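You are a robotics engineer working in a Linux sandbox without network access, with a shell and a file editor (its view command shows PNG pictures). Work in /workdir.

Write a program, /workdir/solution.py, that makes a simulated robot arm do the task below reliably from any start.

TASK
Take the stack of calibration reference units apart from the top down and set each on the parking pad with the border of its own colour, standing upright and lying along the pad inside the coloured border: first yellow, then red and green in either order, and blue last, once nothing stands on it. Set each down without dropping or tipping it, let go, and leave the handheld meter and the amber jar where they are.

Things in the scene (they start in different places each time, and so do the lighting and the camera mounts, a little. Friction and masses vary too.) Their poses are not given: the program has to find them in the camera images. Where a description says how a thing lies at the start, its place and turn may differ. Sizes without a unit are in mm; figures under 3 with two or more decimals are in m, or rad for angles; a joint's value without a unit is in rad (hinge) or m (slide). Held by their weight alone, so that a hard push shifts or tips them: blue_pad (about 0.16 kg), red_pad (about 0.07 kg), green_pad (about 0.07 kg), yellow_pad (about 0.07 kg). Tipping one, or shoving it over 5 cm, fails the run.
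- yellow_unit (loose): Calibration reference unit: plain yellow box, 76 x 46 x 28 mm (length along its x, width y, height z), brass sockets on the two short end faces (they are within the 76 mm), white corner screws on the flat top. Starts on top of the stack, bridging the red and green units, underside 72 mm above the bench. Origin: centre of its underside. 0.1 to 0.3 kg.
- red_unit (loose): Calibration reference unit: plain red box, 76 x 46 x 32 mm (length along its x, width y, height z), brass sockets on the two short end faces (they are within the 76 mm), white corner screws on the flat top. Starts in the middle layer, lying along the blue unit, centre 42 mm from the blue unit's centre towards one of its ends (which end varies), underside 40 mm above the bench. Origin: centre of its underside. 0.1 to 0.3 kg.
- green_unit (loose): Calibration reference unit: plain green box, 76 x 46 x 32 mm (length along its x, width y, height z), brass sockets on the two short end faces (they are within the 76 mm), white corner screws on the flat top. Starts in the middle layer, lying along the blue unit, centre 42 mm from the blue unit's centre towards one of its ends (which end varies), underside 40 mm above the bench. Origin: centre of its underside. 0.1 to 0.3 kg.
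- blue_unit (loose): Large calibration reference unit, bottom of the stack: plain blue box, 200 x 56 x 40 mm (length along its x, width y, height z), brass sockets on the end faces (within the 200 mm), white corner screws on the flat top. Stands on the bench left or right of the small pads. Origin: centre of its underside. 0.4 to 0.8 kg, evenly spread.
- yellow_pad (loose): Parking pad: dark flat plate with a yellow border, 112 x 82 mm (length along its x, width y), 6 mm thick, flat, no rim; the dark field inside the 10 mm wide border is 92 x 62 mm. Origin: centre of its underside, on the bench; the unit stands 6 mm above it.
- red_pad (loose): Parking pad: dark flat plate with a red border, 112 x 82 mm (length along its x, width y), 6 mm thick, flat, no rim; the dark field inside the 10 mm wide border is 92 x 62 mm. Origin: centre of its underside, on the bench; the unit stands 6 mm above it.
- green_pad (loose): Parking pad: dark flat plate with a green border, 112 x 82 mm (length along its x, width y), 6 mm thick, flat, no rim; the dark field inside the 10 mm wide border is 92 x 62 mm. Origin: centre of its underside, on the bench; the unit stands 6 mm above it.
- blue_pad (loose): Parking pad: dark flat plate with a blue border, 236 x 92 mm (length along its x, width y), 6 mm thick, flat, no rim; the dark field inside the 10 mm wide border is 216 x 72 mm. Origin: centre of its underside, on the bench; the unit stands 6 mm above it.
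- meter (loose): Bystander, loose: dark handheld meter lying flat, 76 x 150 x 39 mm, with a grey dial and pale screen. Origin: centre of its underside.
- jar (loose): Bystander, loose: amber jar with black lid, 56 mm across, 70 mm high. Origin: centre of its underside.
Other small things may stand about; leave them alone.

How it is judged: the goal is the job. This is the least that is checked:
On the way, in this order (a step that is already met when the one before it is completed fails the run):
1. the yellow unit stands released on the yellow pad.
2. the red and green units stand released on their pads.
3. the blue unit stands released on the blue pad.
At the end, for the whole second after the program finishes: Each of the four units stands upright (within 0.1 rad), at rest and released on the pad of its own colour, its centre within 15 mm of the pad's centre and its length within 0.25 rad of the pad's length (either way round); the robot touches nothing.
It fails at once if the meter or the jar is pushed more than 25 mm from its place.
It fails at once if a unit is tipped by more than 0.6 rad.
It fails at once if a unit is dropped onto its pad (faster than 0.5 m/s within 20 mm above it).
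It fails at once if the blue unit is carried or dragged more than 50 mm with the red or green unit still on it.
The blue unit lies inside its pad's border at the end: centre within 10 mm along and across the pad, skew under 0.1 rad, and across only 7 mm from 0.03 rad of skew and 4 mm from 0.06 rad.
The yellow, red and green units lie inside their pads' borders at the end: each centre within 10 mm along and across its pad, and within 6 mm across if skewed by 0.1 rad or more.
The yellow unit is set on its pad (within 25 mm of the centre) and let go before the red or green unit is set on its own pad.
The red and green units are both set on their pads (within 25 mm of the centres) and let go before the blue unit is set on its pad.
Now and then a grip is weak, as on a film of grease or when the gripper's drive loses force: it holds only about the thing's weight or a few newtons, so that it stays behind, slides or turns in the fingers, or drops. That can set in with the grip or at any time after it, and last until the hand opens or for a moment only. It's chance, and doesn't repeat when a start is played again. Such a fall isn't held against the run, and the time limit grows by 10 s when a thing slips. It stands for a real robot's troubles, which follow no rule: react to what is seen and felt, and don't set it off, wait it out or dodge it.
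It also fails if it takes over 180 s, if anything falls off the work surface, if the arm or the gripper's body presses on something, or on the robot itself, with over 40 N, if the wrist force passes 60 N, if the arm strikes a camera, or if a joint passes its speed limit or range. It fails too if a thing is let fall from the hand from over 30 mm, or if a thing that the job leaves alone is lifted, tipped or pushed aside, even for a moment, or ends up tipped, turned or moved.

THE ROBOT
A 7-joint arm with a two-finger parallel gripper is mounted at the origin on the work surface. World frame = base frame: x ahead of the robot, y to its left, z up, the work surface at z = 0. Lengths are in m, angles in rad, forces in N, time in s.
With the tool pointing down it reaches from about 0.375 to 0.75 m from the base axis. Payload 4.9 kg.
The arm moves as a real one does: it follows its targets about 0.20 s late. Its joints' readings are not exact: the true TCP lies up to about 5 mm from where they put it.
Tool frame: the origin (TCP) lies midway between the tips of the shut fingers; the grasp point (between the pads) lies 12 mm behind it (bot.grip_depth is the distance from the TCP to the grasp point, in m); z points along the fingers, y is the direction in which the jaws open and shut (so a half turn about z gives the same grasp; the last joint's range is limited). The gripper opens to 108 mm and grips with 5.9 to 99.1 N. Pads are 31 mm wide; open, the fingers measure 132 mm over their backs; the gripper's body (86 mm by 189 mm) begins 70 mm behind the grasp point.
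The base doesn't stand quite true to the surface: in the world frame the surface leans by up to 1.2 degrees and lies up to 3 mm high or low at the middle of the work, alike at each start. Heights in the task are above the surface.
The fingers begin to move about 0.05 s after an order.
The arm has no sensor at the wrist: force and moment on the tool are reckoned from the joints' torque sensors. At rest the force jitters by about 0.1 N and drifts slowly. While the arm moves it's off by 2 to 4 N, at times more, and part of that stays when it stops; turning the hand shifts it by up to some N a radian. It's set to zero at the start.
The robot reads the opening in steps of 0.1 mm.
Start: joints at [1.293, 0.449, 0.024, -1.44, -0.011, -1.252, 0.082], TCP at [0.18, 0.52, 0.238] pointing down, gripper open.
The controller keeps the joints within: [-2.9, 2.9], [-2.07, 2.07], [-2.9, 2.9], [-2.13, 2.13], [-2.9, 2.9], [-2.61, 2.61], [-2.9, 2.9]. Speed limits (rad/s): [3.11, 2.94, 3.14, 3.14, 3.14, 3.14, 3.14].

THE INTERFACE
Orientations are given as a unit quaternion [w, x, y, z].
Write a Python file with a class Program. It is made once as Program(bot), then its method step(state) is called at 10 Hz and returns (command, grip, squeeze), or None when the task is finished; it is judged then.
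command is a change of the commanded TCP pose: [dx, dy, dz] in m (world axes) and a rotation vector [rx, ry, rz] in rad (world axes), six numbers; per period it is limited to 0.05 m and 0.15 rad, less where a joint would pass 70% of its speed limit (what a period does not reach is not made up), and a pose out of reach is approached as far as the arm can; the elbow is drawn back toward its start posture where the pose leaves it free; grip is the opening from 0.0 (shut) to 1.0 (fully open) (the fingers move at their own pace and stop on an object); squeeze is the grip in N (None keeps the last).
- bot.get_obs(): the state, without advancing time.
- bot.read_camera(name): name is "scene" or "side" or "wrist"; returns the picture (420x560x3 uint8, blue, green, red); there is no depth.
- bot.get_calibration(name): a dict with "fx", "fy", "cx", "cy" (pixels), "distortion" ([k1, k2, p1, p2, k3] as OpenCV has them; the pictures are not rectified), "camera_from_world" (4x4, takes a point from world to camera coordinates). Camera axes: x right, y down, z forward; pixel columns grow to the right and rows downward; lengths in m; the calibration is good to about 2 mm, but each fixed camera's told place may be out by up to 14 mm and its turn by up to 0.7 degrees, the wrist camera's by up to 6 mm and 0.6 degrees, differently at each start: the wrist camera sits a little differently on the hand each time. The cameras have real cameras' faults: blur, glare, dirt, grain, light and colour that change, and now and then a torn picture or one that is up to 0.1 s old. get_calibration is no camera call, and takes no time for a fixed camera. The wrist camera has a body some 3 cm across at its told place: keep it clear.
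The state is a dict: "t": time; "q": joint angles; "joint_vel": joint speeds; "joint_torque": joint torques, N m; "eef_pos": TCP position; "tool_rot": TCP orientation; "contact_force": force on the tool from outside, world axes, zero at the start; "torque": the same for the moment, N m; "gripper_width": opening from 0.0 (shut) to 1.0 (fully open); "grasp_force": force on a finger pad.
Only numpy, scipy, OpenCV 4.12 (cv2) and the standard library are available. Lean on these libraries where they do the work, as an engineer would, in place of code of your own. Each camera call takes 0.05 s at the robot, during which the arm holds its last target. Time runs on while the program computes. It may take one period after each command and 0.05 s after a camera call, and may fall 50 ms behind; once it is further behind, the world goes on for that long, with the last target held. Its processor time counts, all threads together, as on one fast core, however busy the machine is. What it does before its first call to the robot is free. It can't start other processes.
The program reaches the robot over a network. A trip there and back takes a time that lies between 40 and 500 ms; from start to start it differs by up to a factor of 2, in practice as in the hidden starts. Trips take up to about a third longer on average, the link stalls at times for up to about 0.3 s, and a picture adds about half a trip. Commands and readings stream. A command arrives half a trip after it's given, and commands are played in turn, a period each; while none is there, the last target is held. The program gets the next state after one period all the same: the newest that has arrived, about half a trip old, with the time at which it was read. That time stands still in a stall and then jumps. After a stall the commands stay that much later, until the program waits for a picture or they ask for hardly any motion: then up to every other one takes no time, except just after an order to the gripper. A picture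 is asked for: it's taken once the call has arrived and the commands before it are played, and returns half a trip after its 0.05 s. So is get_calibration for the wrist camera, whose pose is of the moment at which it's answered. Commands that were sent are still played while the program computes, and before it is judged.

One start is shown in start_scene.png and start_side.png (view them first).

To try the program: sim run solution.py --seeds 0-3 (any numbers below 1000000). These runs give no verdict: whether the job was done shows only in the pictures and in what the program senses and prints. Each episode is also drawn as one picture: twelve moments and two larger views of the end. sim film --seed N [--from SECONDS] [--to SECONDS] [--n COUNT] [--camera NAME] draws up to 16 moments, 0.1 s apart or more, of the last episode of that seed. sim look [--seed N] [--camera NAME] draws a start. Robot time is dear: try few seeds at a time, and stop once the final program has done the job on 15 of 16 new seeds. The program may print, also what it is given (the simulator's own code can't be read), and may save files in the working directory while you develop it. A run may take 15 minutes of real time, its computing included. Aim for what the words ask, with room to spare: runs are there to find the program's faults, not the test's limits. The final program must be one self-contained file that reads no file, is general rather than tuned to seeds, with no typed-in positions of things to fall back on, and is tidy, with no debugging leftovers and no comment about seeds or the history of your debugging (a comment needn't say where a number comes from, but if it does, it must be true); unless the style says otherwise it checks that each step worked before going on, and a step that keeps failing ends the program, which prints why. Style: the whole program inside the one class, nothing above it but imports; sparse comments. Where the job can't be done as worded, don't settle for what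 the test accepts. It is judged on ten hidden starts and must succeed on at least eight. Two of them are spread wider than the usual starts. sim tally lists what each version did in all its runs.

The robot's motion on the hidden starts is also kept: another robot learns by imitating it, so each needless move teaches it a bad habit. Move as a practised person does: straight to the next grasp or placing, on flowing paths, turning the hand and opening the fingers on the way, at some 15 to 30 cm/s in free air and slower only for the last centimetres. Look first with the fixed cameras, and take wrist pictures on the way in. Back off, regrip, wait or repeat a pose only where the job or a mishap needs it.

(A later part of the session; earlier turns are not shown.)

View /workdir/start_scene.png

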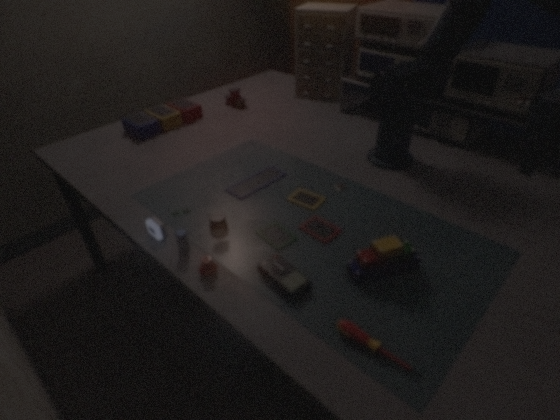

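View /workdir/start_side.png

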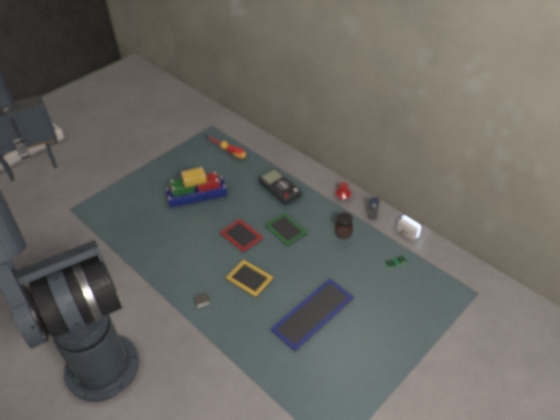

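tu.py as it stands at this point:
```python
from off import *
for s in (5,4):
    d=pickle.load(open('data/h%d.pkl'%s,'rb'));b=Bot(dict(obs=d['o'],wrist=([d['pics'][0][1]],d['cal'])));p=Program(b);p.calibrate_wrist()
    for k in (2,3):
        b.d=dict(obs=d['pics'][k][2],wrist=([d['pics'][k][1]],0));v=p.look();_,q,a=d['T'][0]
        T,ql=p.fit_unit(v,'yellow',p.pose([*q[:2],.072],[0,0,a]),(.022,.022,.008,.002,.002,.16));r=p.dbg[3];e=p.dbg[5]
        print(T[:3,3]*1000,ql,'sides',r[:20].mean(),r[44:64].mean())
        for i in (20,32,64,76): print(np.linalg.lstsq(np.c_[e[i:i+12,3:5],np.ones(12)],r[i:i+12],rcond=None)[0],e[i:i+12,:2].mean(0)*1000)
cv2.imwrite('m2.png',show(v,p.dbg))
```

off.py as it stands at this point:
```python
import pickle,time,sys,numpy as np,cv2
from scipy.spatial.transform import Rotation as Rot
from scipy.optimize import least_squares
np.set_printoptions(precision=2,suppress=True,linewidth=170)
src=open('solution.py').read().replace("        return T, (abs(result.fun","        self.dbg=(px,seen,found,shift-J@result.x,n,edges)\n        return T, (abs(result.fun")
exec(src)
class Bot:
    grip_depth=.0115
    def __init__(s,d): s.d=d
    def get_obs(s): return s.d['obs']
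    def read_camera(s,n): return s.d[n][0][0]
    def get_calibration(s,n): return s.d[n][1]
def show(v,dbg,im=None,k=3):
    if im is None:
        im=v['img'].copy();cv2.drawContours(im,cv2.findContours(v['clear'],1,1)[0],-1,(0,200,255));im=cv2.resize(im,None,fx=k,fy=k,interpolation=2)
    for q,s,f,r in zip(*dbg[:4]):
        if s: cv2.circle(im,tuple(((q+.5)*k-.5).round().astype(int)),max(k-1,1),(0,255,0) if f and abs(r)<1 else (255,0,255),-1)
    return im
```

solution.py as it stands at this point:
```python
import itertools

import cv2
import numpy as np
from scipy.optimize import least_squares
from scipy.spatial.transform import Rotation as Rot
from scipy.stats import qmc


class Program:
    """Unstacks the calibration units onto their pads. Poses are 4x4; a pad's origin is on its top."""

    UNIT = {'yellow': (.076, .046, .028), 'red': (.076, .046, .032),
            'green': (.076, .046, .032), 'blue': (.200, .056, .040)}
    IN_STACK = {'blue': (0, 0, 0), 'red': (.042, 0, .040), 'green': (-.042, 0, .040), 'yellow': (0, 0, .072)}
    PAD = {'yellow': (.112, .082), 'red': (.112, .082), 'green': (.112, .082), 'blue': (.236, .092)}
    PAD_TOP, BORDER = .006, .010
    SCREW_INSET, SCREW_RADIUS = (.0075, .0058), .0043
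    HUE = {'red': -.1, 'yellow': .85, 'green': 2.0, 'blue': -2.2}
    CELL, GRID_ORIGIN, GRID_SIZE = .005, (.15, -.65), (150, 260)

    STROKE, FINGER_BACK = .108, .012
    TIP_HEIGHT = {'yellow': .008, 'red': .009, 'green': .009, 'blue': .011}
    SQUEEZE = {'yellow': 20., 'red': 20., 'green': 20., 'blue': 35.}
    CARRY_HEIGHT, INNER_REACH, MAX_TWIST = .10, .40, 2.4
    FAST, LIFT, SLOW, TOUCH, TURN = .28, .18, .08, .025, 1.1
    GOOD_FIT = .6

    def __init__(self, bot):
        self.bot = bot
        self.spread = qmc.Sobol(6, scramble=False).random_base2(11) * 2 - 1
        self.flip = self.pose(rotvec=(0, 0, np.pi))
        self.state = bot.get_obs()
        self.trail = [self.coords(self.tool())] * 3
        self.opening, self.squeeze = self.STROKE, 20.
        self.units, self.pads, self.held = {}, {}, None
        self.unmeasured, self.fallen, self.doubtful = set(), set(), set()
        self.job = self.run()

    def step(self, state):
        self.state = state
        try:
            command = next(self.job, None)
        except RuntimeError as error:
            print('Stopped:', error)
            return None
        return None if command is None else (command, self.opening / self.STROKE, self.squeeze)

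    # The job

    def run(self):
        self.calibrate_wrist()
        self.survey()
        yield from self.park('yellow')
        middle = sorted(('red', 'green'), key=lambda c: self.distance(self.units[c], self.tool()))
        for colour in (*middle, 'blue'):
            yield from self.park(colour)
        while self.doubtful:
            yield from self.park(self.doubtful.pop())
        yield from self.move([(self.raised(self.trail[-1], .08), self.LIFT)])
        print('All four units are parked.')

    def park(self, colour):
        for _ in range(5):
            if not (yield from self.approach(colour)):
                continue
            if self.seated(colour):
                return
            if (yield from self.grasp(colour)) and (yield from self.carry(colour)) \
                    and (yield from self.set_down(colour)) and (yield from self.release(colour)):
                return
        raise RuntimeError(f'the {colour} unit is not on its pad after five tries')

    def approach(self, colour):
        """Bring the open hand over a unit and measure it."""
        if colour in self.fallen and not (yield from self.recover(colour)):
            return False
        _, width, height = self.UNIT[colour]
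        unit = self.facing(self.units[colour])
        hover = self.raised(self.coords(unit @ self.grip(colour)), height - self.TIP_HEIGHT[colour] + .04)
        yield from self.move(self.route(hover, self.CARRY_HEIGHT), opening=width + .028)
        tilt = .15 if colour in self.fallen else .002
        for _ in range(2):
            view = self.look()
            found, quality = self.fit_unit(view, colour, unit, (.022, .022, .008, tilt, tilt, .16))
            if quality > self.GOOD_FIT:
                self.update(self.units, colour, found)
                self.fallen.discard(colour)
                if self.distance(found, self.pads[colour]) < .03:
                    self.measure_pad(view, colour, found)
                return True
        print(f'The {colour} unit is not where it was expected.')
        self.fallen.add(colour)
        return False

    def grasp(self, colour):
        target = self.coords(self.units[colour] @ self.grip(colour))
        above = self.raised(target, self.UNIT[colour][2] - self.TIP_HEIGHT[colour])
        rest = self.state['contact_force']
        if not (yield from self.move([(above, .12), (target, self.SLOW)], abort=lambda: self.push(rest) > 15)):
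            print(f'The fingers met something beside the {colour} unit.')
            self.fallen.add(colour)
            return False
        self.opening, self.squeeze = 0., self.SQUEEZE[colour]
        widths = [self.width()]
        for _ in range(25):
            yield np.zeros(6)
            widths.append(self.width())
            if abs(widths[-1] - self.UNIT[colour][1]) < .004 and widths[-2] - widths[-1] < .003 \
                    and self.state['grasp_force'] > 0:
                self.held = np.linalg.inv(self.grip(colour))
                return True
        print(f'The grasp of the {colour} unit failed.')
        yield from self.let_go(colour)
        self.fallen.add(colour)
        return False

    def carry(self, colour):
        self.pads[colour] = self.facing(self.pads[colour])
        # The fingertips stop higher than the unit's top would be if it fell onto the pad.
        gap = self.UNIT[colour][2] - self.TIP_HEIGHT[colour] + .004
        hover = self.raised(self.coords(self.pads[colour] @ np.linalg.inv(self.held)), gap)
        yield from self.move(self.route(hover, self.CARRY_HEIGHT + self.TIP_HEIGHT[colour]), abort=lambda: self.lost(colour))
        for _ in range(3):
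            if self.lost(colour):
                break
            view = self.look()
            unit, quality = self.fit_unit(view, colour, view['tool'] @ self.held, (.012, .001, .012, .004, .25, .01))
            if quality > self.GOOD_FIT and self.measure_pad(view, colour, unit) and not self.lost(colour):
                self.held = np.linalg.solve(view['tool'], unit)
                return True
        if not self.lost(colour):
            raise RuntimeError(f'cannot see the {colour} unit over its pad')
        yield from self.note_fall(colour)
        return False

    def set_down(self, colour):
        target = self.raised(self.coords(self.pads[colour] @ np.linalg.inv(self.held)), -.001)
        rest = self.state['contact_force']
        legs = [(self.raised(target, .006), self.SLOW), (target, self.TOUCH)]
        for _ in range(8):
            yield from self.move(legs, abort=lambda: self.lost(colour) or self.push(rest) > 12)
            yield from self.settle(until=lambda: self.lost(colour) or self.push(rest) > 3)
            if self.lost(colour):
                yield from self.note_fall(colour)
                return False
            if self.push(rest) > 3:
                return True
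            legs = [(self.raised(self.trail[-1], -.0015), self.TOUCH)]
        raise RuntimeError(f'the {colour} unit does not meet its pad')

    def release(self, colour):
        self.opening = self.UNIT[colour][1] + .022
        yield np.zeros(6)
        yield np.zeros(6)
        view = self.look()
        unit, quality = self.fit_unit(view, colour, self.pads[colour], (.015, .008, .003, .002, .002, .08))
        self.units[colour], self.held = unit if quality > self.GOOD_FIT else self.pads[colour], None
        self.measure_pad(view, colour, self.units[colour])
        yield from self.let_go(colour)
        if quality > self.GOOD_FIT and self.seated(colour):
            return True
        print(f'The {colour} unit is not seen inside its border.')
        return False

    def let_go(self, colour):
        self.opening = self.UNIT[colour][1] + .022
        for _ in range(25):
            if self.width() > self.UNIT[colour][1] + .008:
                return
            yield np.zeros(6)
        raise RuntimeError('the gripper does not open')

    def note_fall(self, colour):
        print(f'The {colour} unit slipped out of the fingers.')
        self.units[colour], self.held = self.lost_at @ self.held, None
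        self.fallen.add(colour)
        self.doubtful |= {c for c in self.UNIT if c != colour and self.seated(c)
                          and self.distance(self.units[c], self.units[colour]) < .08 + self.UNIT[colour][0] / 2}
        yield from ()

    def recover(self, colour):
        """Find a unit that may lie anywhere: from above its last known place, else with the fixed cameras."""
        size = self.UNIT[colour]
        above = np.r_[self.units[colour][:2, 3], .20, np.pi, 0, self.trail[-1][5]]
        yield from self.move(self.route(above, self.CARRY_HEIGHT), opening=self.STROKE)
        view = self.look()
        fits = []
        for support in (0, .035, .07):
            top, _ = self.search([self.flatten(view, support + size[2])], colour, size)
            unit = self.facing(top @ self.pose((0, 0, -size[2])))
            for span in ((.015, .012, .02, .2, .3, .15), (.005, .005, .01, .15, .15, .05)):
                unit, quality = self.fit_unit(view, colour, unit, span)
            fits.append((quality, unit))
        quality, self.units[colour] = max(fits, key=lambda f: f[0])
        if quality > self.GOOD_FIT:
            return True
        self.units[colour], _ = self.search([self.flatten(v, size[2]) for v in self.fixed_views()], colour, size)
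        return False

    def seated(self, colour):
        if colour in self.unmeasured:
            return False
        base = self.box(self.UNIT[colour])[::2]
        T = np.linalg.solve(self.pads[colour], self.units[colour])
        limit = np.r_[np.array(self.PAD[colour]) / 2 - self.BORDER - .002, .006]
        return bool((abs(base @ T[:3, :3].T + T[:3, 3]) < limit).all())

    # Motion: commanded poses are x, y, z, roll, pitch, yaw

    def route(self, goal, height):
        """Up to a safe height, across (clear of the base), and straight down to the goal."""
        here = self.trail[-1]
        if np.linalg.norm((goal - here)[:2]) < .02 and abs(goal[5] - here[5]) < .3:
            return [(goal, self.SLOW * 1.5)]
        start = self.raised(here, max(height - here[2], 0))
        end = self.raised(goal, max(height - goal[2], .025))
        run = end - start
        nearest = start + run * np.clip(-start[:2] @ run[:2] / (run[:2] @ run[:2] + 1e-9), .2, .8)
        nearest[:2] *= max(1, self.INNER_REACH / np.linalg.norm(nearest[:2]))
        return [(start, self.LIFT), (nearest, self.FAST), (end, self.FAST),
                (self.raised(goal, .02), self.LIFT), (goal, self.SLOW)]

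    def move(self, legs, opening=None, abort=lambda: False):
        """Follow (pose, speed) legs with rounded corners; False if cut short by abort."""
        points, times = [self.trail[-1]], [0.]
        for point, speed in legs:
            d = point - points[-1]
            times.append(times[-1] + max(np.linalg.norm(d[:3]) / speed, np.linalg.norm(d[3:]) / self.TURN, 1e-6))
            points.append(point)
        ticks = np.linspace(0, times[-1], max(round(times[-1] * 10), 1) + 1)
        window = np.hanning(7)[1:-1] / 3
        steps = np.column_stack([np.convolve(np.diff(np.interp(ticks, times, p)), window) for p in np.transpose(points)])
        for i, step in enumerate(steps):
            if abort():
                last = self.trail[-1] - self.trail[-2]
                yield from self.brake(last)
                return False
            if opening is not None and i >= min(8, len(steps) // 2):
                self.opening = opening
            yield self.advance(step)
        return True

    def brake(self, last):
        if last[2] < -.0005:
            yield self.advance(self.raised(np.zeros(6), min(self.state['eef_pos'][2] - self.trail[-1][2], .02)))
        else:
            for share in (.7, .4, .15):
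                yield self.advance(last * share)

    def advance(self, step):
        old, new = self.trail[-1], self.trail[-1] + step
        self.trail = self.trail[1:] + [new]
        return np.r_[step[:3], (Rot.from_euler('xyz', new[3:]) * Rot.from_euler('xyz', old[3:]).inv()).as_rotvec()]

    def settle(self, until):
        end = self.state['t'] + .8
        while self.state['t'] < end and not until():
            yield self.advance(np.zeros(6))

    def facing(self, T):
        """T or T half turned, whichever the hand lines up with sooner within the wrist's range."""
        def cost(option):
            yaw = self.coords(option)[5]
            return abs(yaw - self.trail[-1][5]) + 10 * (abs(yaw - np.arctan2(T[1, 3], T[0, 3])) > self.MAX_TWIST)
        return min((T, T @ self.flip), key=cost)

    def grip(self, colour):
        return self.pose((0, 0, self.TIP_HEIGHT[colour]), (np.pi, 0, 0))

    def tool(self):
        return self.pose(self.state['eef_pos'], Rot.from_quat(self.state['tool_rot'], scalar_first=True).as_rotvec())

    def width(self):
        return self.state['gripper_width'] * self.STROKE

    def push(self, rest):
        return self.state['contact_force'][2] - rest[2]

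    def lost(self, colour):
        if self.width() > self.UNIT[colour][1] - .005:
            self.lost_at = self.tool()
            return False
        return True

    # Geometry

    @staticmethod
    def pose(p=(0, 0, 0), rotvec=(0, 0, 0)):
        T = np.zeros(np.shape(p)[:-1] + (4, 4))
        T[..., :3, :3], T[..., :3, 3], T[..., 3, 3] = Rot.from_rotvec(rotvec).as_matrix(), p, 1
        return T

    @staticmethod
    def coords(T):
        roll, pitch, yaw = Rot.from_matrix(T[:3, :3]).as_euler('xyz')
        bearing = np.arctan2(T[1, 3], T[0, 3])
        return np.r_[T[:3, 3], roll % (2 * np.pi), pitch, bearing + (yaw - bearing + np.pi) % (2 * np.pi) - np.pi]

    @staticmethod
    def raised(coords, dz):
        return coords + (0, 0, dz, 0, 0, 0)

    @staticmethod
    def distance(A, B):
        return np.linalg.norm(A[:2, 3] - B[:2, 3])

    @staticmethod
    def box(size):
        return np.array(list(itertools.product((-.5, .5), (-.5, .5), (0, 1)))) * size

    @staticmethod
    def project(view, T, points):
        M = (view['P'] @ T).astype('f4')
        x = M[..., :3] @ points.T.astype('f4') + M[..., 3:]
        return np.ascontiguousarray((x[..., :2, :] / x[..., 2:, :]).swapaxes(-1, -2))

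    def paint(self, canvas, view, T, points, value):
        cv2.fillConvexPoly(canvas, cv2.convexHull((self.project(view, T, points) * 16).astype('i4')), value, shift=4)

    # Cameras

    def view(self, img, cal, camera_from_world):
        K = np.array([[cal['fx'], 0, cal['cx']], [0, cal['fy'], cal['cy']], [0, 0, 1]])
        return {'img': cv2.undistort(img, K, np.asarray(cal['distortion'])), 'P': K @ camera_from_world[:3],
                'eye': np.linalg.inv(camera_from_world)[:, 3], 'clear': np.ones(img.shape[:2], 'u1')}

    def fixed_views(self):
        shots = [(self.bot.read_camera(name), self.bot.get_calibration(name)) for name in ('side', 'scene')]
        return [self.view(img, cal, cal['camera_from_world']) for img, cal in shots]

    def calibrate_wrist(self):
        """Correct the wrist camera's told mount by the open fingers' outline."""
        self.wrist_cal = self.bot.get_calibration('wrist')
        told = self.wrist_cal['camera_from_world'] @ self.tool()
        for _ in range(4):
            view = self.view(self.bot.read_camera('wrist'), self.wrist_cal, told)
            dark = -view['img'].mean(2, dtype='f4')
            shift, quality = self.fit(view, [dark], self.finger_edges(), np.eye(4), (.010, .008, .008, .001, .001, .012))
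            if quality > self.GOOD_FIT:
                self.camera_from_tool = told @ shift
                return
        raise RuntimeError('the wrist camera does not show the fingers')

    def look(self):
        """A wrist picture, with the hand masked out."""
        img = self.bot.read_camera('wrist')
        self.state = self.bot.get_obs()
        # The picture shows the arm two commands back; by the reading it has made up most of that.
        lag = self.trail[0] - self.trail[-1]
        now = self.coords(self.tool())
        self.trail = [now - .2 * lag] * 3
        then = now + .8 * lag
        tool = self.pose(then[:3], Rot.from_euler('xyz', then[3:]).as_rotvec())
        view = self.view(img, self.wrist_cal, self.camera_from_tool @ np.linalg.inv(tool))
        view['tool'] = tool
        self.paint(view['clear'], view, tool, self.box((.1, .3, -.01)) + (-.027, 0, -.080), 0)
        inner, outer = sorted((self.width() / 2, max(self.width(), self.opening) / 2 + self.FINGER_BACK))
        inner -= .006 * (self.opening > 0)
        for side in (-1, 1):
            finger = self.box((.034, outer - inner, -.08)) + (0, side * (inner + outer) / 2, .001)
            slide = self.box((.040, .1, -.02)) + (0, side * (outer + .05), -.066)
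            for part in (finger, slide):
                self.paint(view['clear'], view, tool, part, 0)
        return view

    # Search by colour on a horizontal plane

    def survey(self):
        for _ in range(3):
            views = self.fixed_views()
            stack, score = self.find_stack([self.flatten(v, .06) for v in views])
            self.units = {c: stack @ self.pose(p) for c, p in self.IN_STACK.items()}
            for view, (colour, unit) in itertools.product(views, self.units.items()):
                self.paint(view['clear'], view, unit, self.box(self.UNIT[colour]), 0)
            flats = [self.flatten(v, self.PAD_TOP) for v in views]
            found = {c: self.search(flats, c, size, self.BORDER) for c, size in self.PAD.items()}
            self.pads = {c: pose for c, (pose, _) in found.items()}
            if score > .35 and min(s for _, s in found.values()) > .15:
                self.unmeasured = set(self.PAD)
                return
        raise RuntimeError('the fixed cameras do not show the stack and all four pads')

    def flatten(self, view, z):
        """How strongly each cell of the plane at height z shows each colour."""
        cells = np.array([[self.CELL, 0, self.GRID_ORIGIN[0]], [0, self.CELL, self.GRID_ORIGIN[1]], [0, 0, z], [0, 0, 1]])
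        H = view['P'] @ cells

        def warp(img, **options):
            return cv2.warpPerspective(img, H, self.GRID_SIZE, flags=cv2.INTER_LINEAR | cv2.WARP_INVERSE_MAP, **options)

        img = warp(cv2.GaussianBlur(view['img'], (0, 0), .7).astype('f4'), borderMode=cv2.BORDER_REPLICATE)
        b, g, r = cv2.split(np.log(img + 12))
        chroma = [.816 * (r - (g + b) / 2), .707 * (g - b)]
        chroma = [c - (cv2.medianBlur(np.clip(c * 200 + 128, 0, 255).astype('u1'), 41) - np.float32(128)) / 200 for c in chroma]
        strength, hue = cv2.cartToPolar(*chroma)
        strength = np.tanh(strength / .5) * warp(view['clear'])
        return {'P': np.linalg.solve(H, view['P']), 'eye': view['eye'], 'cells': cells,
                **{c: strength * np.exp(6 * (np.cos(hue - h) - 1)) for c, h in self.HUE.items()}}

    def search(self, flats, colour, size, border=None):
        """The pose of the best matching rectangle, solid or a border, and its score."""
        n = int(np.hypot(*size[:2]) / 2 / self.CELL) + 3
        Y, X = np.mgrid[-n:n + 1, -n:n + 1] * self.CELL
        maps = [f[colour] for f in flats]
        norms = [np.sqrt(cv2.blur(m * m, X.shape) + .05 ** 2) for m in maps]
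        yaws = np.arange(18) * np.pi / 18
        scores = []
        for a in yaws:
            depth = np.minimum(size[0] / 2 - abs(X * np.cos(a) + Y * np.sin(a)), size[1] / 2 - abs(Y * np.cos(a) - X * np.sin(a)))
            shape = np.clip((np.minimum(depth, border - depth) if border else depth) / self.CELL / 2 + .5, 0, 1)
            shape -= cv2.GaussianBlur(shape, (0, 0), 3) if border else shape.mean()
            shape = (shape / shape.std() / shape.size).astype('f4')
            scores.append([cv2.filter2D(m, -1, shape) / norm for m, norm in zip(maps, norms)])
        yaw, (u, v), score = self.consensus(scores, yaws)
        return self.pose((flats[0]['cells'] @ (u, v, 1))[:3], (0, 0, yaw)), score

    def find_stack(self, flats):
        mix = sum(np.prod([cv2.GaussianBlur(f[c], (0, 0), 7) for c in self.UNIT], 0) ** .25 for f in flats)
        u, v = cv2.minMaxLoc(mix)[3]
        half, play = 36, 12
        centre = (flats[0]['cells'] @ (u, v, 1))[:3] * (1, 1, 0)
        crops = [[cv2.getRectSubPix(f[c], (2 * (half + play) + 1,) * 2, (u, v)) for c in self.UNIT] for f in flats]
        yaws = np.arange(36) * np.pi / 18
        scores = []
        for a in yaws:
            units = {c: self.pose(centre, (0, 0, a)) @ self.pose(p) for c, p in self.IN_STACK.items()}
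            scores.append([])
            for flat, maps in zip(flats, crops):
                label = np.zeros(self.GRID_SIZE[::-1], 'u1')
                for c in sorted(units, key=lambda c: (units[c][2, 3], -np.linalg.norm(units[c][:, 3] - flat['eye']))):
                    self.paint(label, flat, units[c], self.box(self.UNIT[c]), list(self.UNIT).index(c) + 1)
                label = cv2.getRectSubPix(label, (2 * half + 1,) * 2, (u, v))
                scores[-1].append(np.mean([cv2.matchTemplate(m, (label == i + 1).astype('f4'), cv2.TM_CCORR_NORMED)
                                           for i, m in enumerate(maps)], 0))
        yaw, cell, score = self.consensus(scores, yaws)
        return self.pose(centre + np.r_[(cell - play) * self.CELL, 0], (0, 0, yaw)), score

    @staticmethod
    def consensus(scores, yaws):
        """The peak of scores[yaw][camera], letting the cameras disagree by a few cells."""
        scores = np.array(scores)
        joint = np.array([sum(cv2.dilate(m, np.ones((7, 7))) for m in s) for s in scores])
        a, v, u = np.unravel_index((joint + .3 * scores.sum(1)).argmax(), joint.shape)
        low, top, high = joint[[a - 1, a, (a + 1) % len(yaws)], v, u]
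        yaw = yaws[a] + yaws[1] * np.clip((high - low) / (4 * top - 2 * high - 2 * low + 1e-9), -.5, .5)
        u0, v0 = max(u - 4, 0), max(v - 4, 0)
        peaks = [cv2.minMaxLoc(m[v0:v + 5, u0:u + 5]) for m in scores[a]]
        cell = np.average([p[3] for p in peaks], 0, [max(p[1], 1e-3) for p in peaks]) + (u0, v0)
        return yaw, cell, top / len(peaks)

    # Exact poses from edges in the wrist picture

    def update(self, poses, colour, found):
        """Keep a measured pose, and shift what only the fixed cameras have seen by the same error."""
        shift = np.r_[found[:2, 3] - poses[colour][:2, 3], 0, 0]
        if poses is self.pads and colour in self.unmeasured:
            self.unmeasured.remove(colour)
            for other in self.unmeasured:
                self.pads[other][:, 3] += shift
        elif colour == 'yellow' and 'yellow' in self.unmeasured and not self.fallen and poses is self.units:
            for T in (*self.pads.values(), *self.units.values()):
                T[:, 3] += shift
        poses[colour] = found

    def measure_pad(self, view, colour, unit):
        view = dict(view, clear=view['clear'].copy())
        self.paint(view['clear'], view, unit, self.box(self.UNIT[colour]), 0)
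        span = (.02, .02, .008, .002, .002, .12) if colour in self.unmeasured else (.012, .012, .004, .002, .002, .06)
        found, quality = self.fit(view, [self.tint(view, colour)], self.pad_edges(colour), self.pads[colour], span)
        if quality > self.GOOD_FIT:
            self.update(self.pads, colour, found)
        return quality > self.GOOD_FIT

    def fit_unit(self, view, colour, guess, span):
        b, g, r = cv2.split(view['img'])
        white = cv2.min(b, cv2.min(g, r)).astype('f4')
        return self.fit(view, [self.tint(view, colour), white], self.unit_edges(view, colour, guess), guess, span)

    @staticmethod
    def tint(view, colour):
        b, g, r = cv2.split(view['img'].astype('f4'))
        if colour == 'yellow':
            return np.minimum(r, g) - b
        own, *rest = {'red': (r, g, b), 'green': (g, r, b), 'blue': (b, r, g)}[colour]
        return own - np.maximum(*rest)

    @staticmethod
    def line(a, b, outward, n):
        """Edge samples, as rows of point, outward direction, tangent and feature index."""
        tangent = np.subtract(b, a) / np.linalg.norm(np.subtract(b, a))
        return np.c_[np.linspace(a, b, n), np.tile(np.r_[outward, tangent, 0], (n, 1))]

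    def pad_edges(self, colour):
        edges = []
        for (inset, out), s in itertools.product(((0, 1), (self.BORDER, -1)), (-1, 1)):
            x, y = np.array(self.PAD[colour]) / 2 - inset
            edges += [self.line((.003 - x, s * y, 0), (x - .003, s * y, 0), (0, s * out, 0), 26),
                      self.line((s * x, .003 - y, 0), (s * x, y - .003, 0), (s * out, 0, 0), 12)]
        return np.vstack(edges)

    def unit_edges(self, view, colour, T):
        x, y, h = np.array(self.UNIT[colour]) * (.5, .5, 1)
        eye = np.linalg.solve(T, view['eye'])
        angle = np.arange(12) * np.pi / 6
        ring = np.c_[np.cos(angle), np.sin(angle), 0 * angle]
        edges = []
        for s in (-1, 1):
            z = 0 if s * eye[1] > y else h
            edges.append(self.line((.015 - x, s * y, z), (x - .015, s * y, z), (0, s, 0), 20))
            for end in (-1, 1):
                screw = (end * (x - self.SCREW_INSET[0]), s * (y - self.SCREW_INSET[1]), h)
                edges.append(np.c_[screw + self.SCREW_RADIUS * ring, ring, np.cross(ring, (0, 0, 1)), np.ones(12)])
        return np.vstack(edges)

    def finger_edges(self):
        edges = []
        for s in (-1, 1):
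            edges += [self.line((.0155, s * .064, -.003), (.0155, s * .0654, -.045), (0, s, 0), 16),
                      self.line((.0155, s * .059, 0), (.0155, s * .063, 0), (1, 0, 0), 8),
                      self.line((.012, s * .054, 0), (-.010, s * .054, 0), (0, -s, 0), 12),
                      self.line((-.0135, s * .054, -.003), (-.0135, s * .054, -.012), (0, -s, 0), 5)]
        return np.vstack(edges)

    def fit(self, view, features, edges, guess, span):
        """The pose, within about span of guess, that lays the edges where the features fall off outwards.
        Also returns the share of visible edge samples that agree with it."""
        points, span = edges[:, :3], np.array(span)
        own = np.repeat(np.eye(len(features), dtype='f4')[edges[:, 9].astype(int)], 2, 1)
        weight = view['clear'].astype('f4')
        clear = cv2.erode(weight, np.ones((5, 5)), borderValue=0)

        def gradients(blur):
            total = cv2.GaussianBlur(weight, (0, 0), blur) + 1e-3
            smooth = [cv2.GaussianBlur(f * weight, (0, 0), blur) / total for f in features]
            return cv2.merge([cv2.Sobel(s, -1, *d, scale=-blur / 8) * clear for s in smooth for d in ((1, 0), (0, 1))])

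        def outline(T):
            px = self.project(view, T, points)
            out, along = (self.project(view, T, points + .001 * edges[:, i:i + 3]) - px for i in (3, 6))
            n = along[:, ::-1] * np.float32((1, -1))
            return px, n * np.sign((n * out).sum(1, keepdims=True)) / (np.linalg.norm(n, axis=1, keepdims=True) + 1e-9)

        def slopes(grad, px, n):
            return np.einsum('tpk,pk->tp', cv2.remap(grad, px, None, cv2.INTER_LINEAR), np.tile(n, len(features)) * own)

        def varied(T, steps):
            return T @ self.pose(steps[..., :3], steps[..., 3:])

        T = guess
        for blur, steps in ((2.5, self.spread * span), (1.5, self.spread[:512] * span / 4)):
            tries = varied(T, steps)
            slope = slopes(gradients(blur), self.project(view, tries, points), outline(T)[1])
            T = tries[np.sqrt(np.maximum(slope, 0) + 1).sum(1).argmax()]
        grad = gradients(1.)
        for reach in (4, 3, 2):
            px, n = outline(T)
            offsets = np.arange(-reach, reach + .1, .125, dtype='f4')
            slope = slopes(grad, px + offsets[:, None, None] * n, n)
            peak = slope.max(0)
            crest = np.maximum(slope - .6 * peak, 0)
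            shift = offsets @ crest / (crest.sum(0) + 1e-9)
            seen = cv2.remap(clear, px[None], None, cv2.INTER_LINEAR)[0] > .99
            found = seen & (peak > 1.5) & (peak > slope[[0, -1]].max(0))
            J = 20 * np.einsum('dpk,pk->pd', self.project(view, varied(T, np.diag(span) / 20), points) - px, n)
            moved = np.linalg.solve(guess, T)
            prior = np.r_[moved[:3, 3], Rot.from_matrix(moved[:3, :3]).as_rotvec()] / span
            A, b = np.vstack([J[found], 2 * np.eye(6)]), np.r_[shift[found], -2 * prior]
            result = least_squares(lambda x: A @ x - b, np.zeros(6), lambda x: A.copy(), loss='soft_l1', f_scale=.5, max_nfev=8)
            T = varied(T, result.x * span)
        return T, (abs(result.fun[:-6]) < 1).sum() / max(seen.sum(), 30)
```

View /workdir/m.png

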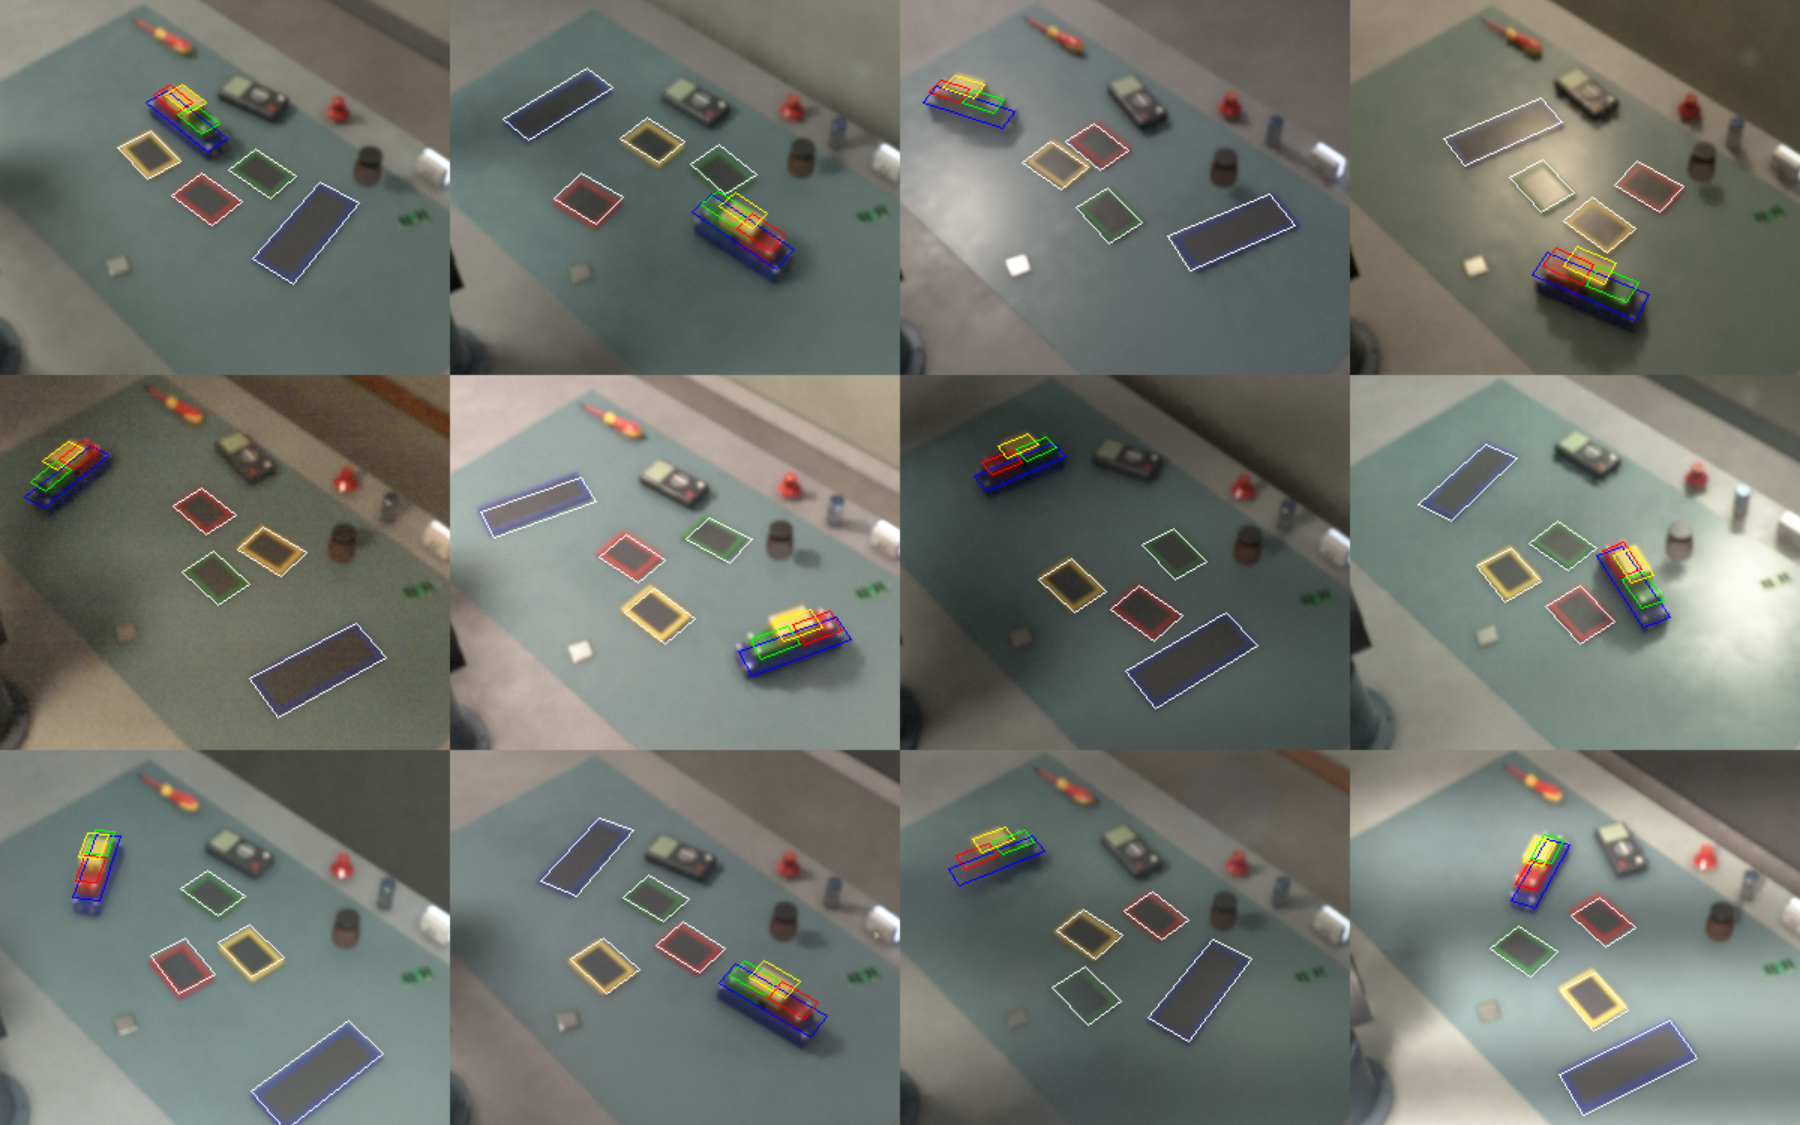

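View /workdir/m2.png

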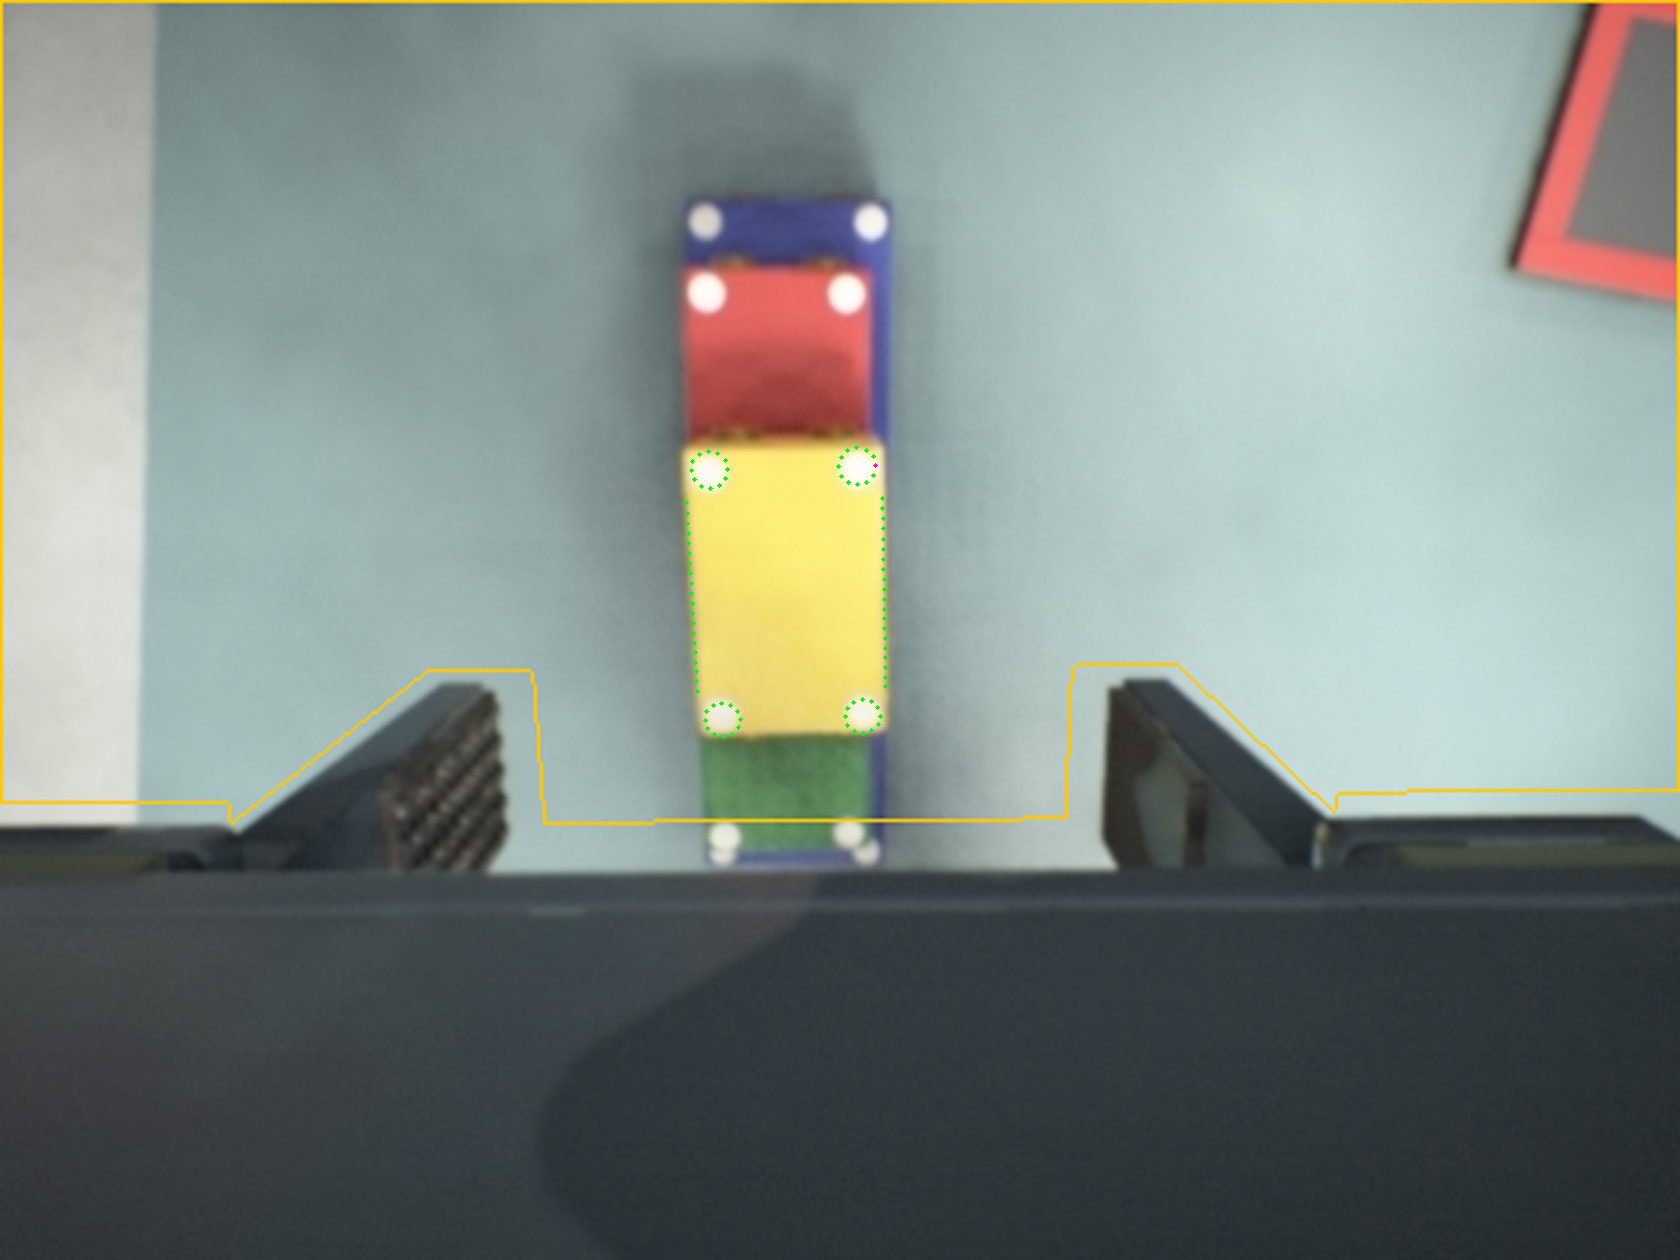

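```bash
cd /workdir; sed -i 's/(.0075, .0058), .0043/(.0085, .006), .0042/; s/(-.027, 0, -.080)/(-.028, 0, -.087)/' solution.py; python3 tu.py | grep sides
cat > mkdev.py <<'E'
import sys
s=open('solution.py').read().replace("class Program:","class Core:").replace("        return T, (abs(result.fun","        self.dbg=(px,seen,found,shift-J@result.x,n,edges)\n        return T, (abs(result.fun")
s+='''
import pickle,time,os
np.set_printoptions(precision=1,suppress=True,linewidth=170)
class Rec:
    def __init__(s,b): s.b=b;s.d={'obs':b.get_obs()};s.get_obs=b.get_obs
    def read_camera(s,n):
        im=s.b.read_camera(n);s.d.setdefault(n,[[],None])[0].append(im);return im
    def get_calibration(s,n):
        c=s.b.get_calibration(n);s.d.setdefault(n,[[],None])[1]=c;return c
class Program(Core):
    def __init__(s,bot):
        s.L=[];s.F=[];s.ph='';s.ev=[];super().__init__(Rec(bot))
    def fit(s,view,f,e,g,span):
        T,q=super().fit(view,f,e,g,span)
        s.F.append(dict(view=dict(view),T=T,g=g,q=q,span=span,dbg=s.dbg,ph=s.ph,t=s.state['t'],kind=len(f)))
        return T,q
    def seated(s,c):
        r=super().seated(c)
        if c not in s.unmeasured and s.ph.startswith('release'):
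            T=np.linalg.solve(s.pads[c],s.units[c]);print('  %.1f'%s.state['t'],c,'rel mm',T[:3,3]*1000,'skew %.3f'%np.arcsin(T[1,0]),r)
        return r
    def step(s,st):
        r=None
        try: r=super().step(st)
        finally:
            s.L.append((st,s.trail[-1].copy(),s.opening,s.ph))
            if r is None:
                pickle.dump(dict(s.bot.d,L=s.L,F=s.F),open('runs/new_%d.pkl'%time.time_ns(),'wb'))
        return r
def wrap(n):
    def f(s,c):
        s.ph=n+' '+c
        return (yield from getattr(Core,n)(s,c))
    setattr(Program,n,f)
for n in 'approach grasp carry set_down release recover'.split(): wrap(n)
'''
if len(sys.argv)>1: s+=open(sys.argv[1]).read()
open('dev.py','w').write(s)
E
mkdir -p runs; cat > go.sh <<'E'
#!/bin/bash
python3 mkdev.py $EXTRA
for s in "$@"; do sim run dev.py --seeds $s-$s | grep -v '^1 run'; mv runs/new_*.pkl runs/r$s.pkl; done
E
chmod +x go.sh
cat > an.py <<'E'
from off import *
d=pickle.load(open('runs/r%s.pkl'%sys.argv[1],'rb'));ims={}
for f in d['F']:
    D=np.linalg.solve(f['g'],f['T'])
    print('%5.1f %-16s %s q=%.2f n=%3d'%(f['t'],f['ph'],'unit' if f['kind']==2 else 'pad ',f['q'],f['dbg'][1].sum()),'pos',f['T'][:3,3]*1000,'d',D[:3,3]*1000,Rot.from_matrix(D[:3,:3]).as_rotvec()*1000)
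    ims[f['t']]=show(f['view'],f['dbg'],ims.get(f['t']),2)
I=[i[0:660,340:760] for i in list(ims.values())[1:]]
while len(I)%6: I.append(I[0]*0)
cv2.imwrite('m.png',np.vstack([np.hstack(I[i:i+6]) for i in range(0,len(I),6)]))
if len(sys.argv)>2:
    np.set_printoptions(precision=1)
    for st,c,o,ph in d['L']:
        if float(sys.argv[2])<=st['t']<=float(sys.argv[3]): print('%.2f %-15s'%(st['t'],ph),c[:3]*1000,st['eef_pos']*1000,st['contact_force'],'%.0f %.1f %.1f'%(o*1000,st['gripper_width']*108,st['grasp_force']))
E
./go.sh 5; python3 an.py 5 6 15
```

View /workdir/m.png

```text
[ 565.44 -314.04   67.69] 0.9886363636363636 sides -0.19581357472109082 -0.1500485256861608
[ 565.68 -313.53   68.57] 0.9886363636363636 sides -0.16852740384510728 -0.13111976160392116
[468.   367.48  71.75] 0.9886363636363636 sides 0.06514727103620395 -0.002314766648307708
[467.68 367.84  72.17] 0.9886363636363636 sides 0.040233269394983985 0.0007221357081963746
seed 5: stopped at 42.72 s: the force at the wrist passed 60 N (42.72 s, 0.71 s of it while the program computed)
  peaks (forces smoothed over 0.04 s; joint_speed as a share of its limit): {'wrist_N': 60.55, 'joint_speed': 0.43}
  printed:
      12.7 yellow rel mm [-2.3  0.2 -3.2] skew 0.005 True
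      22.2 green rel mm [-1.3  0.1 -0.6] skew -0.003 True
      32.2 red rel mm [-1.4  0.5 -1.5] skew -0.004 True
seed 5 drawn, picture: /workdir/pics/film_16_5.png
mv: cannot stat 'runs/new_*.pkl': No such file or directory
Traceback (most recent call last):
  File "/workdir/an.py", line 2, in <module>
    d=pickle.load(open('runs/r%s.pkl'%sys.argv[1],'rb'));ims={}
                  ~~~~^^^^^^^^^^^^^^^^^^^^^^^^^^^^^^^^^
FileNotFoundError: [Errno 2] No such file or directory: 'runs/r5.pkl'
```

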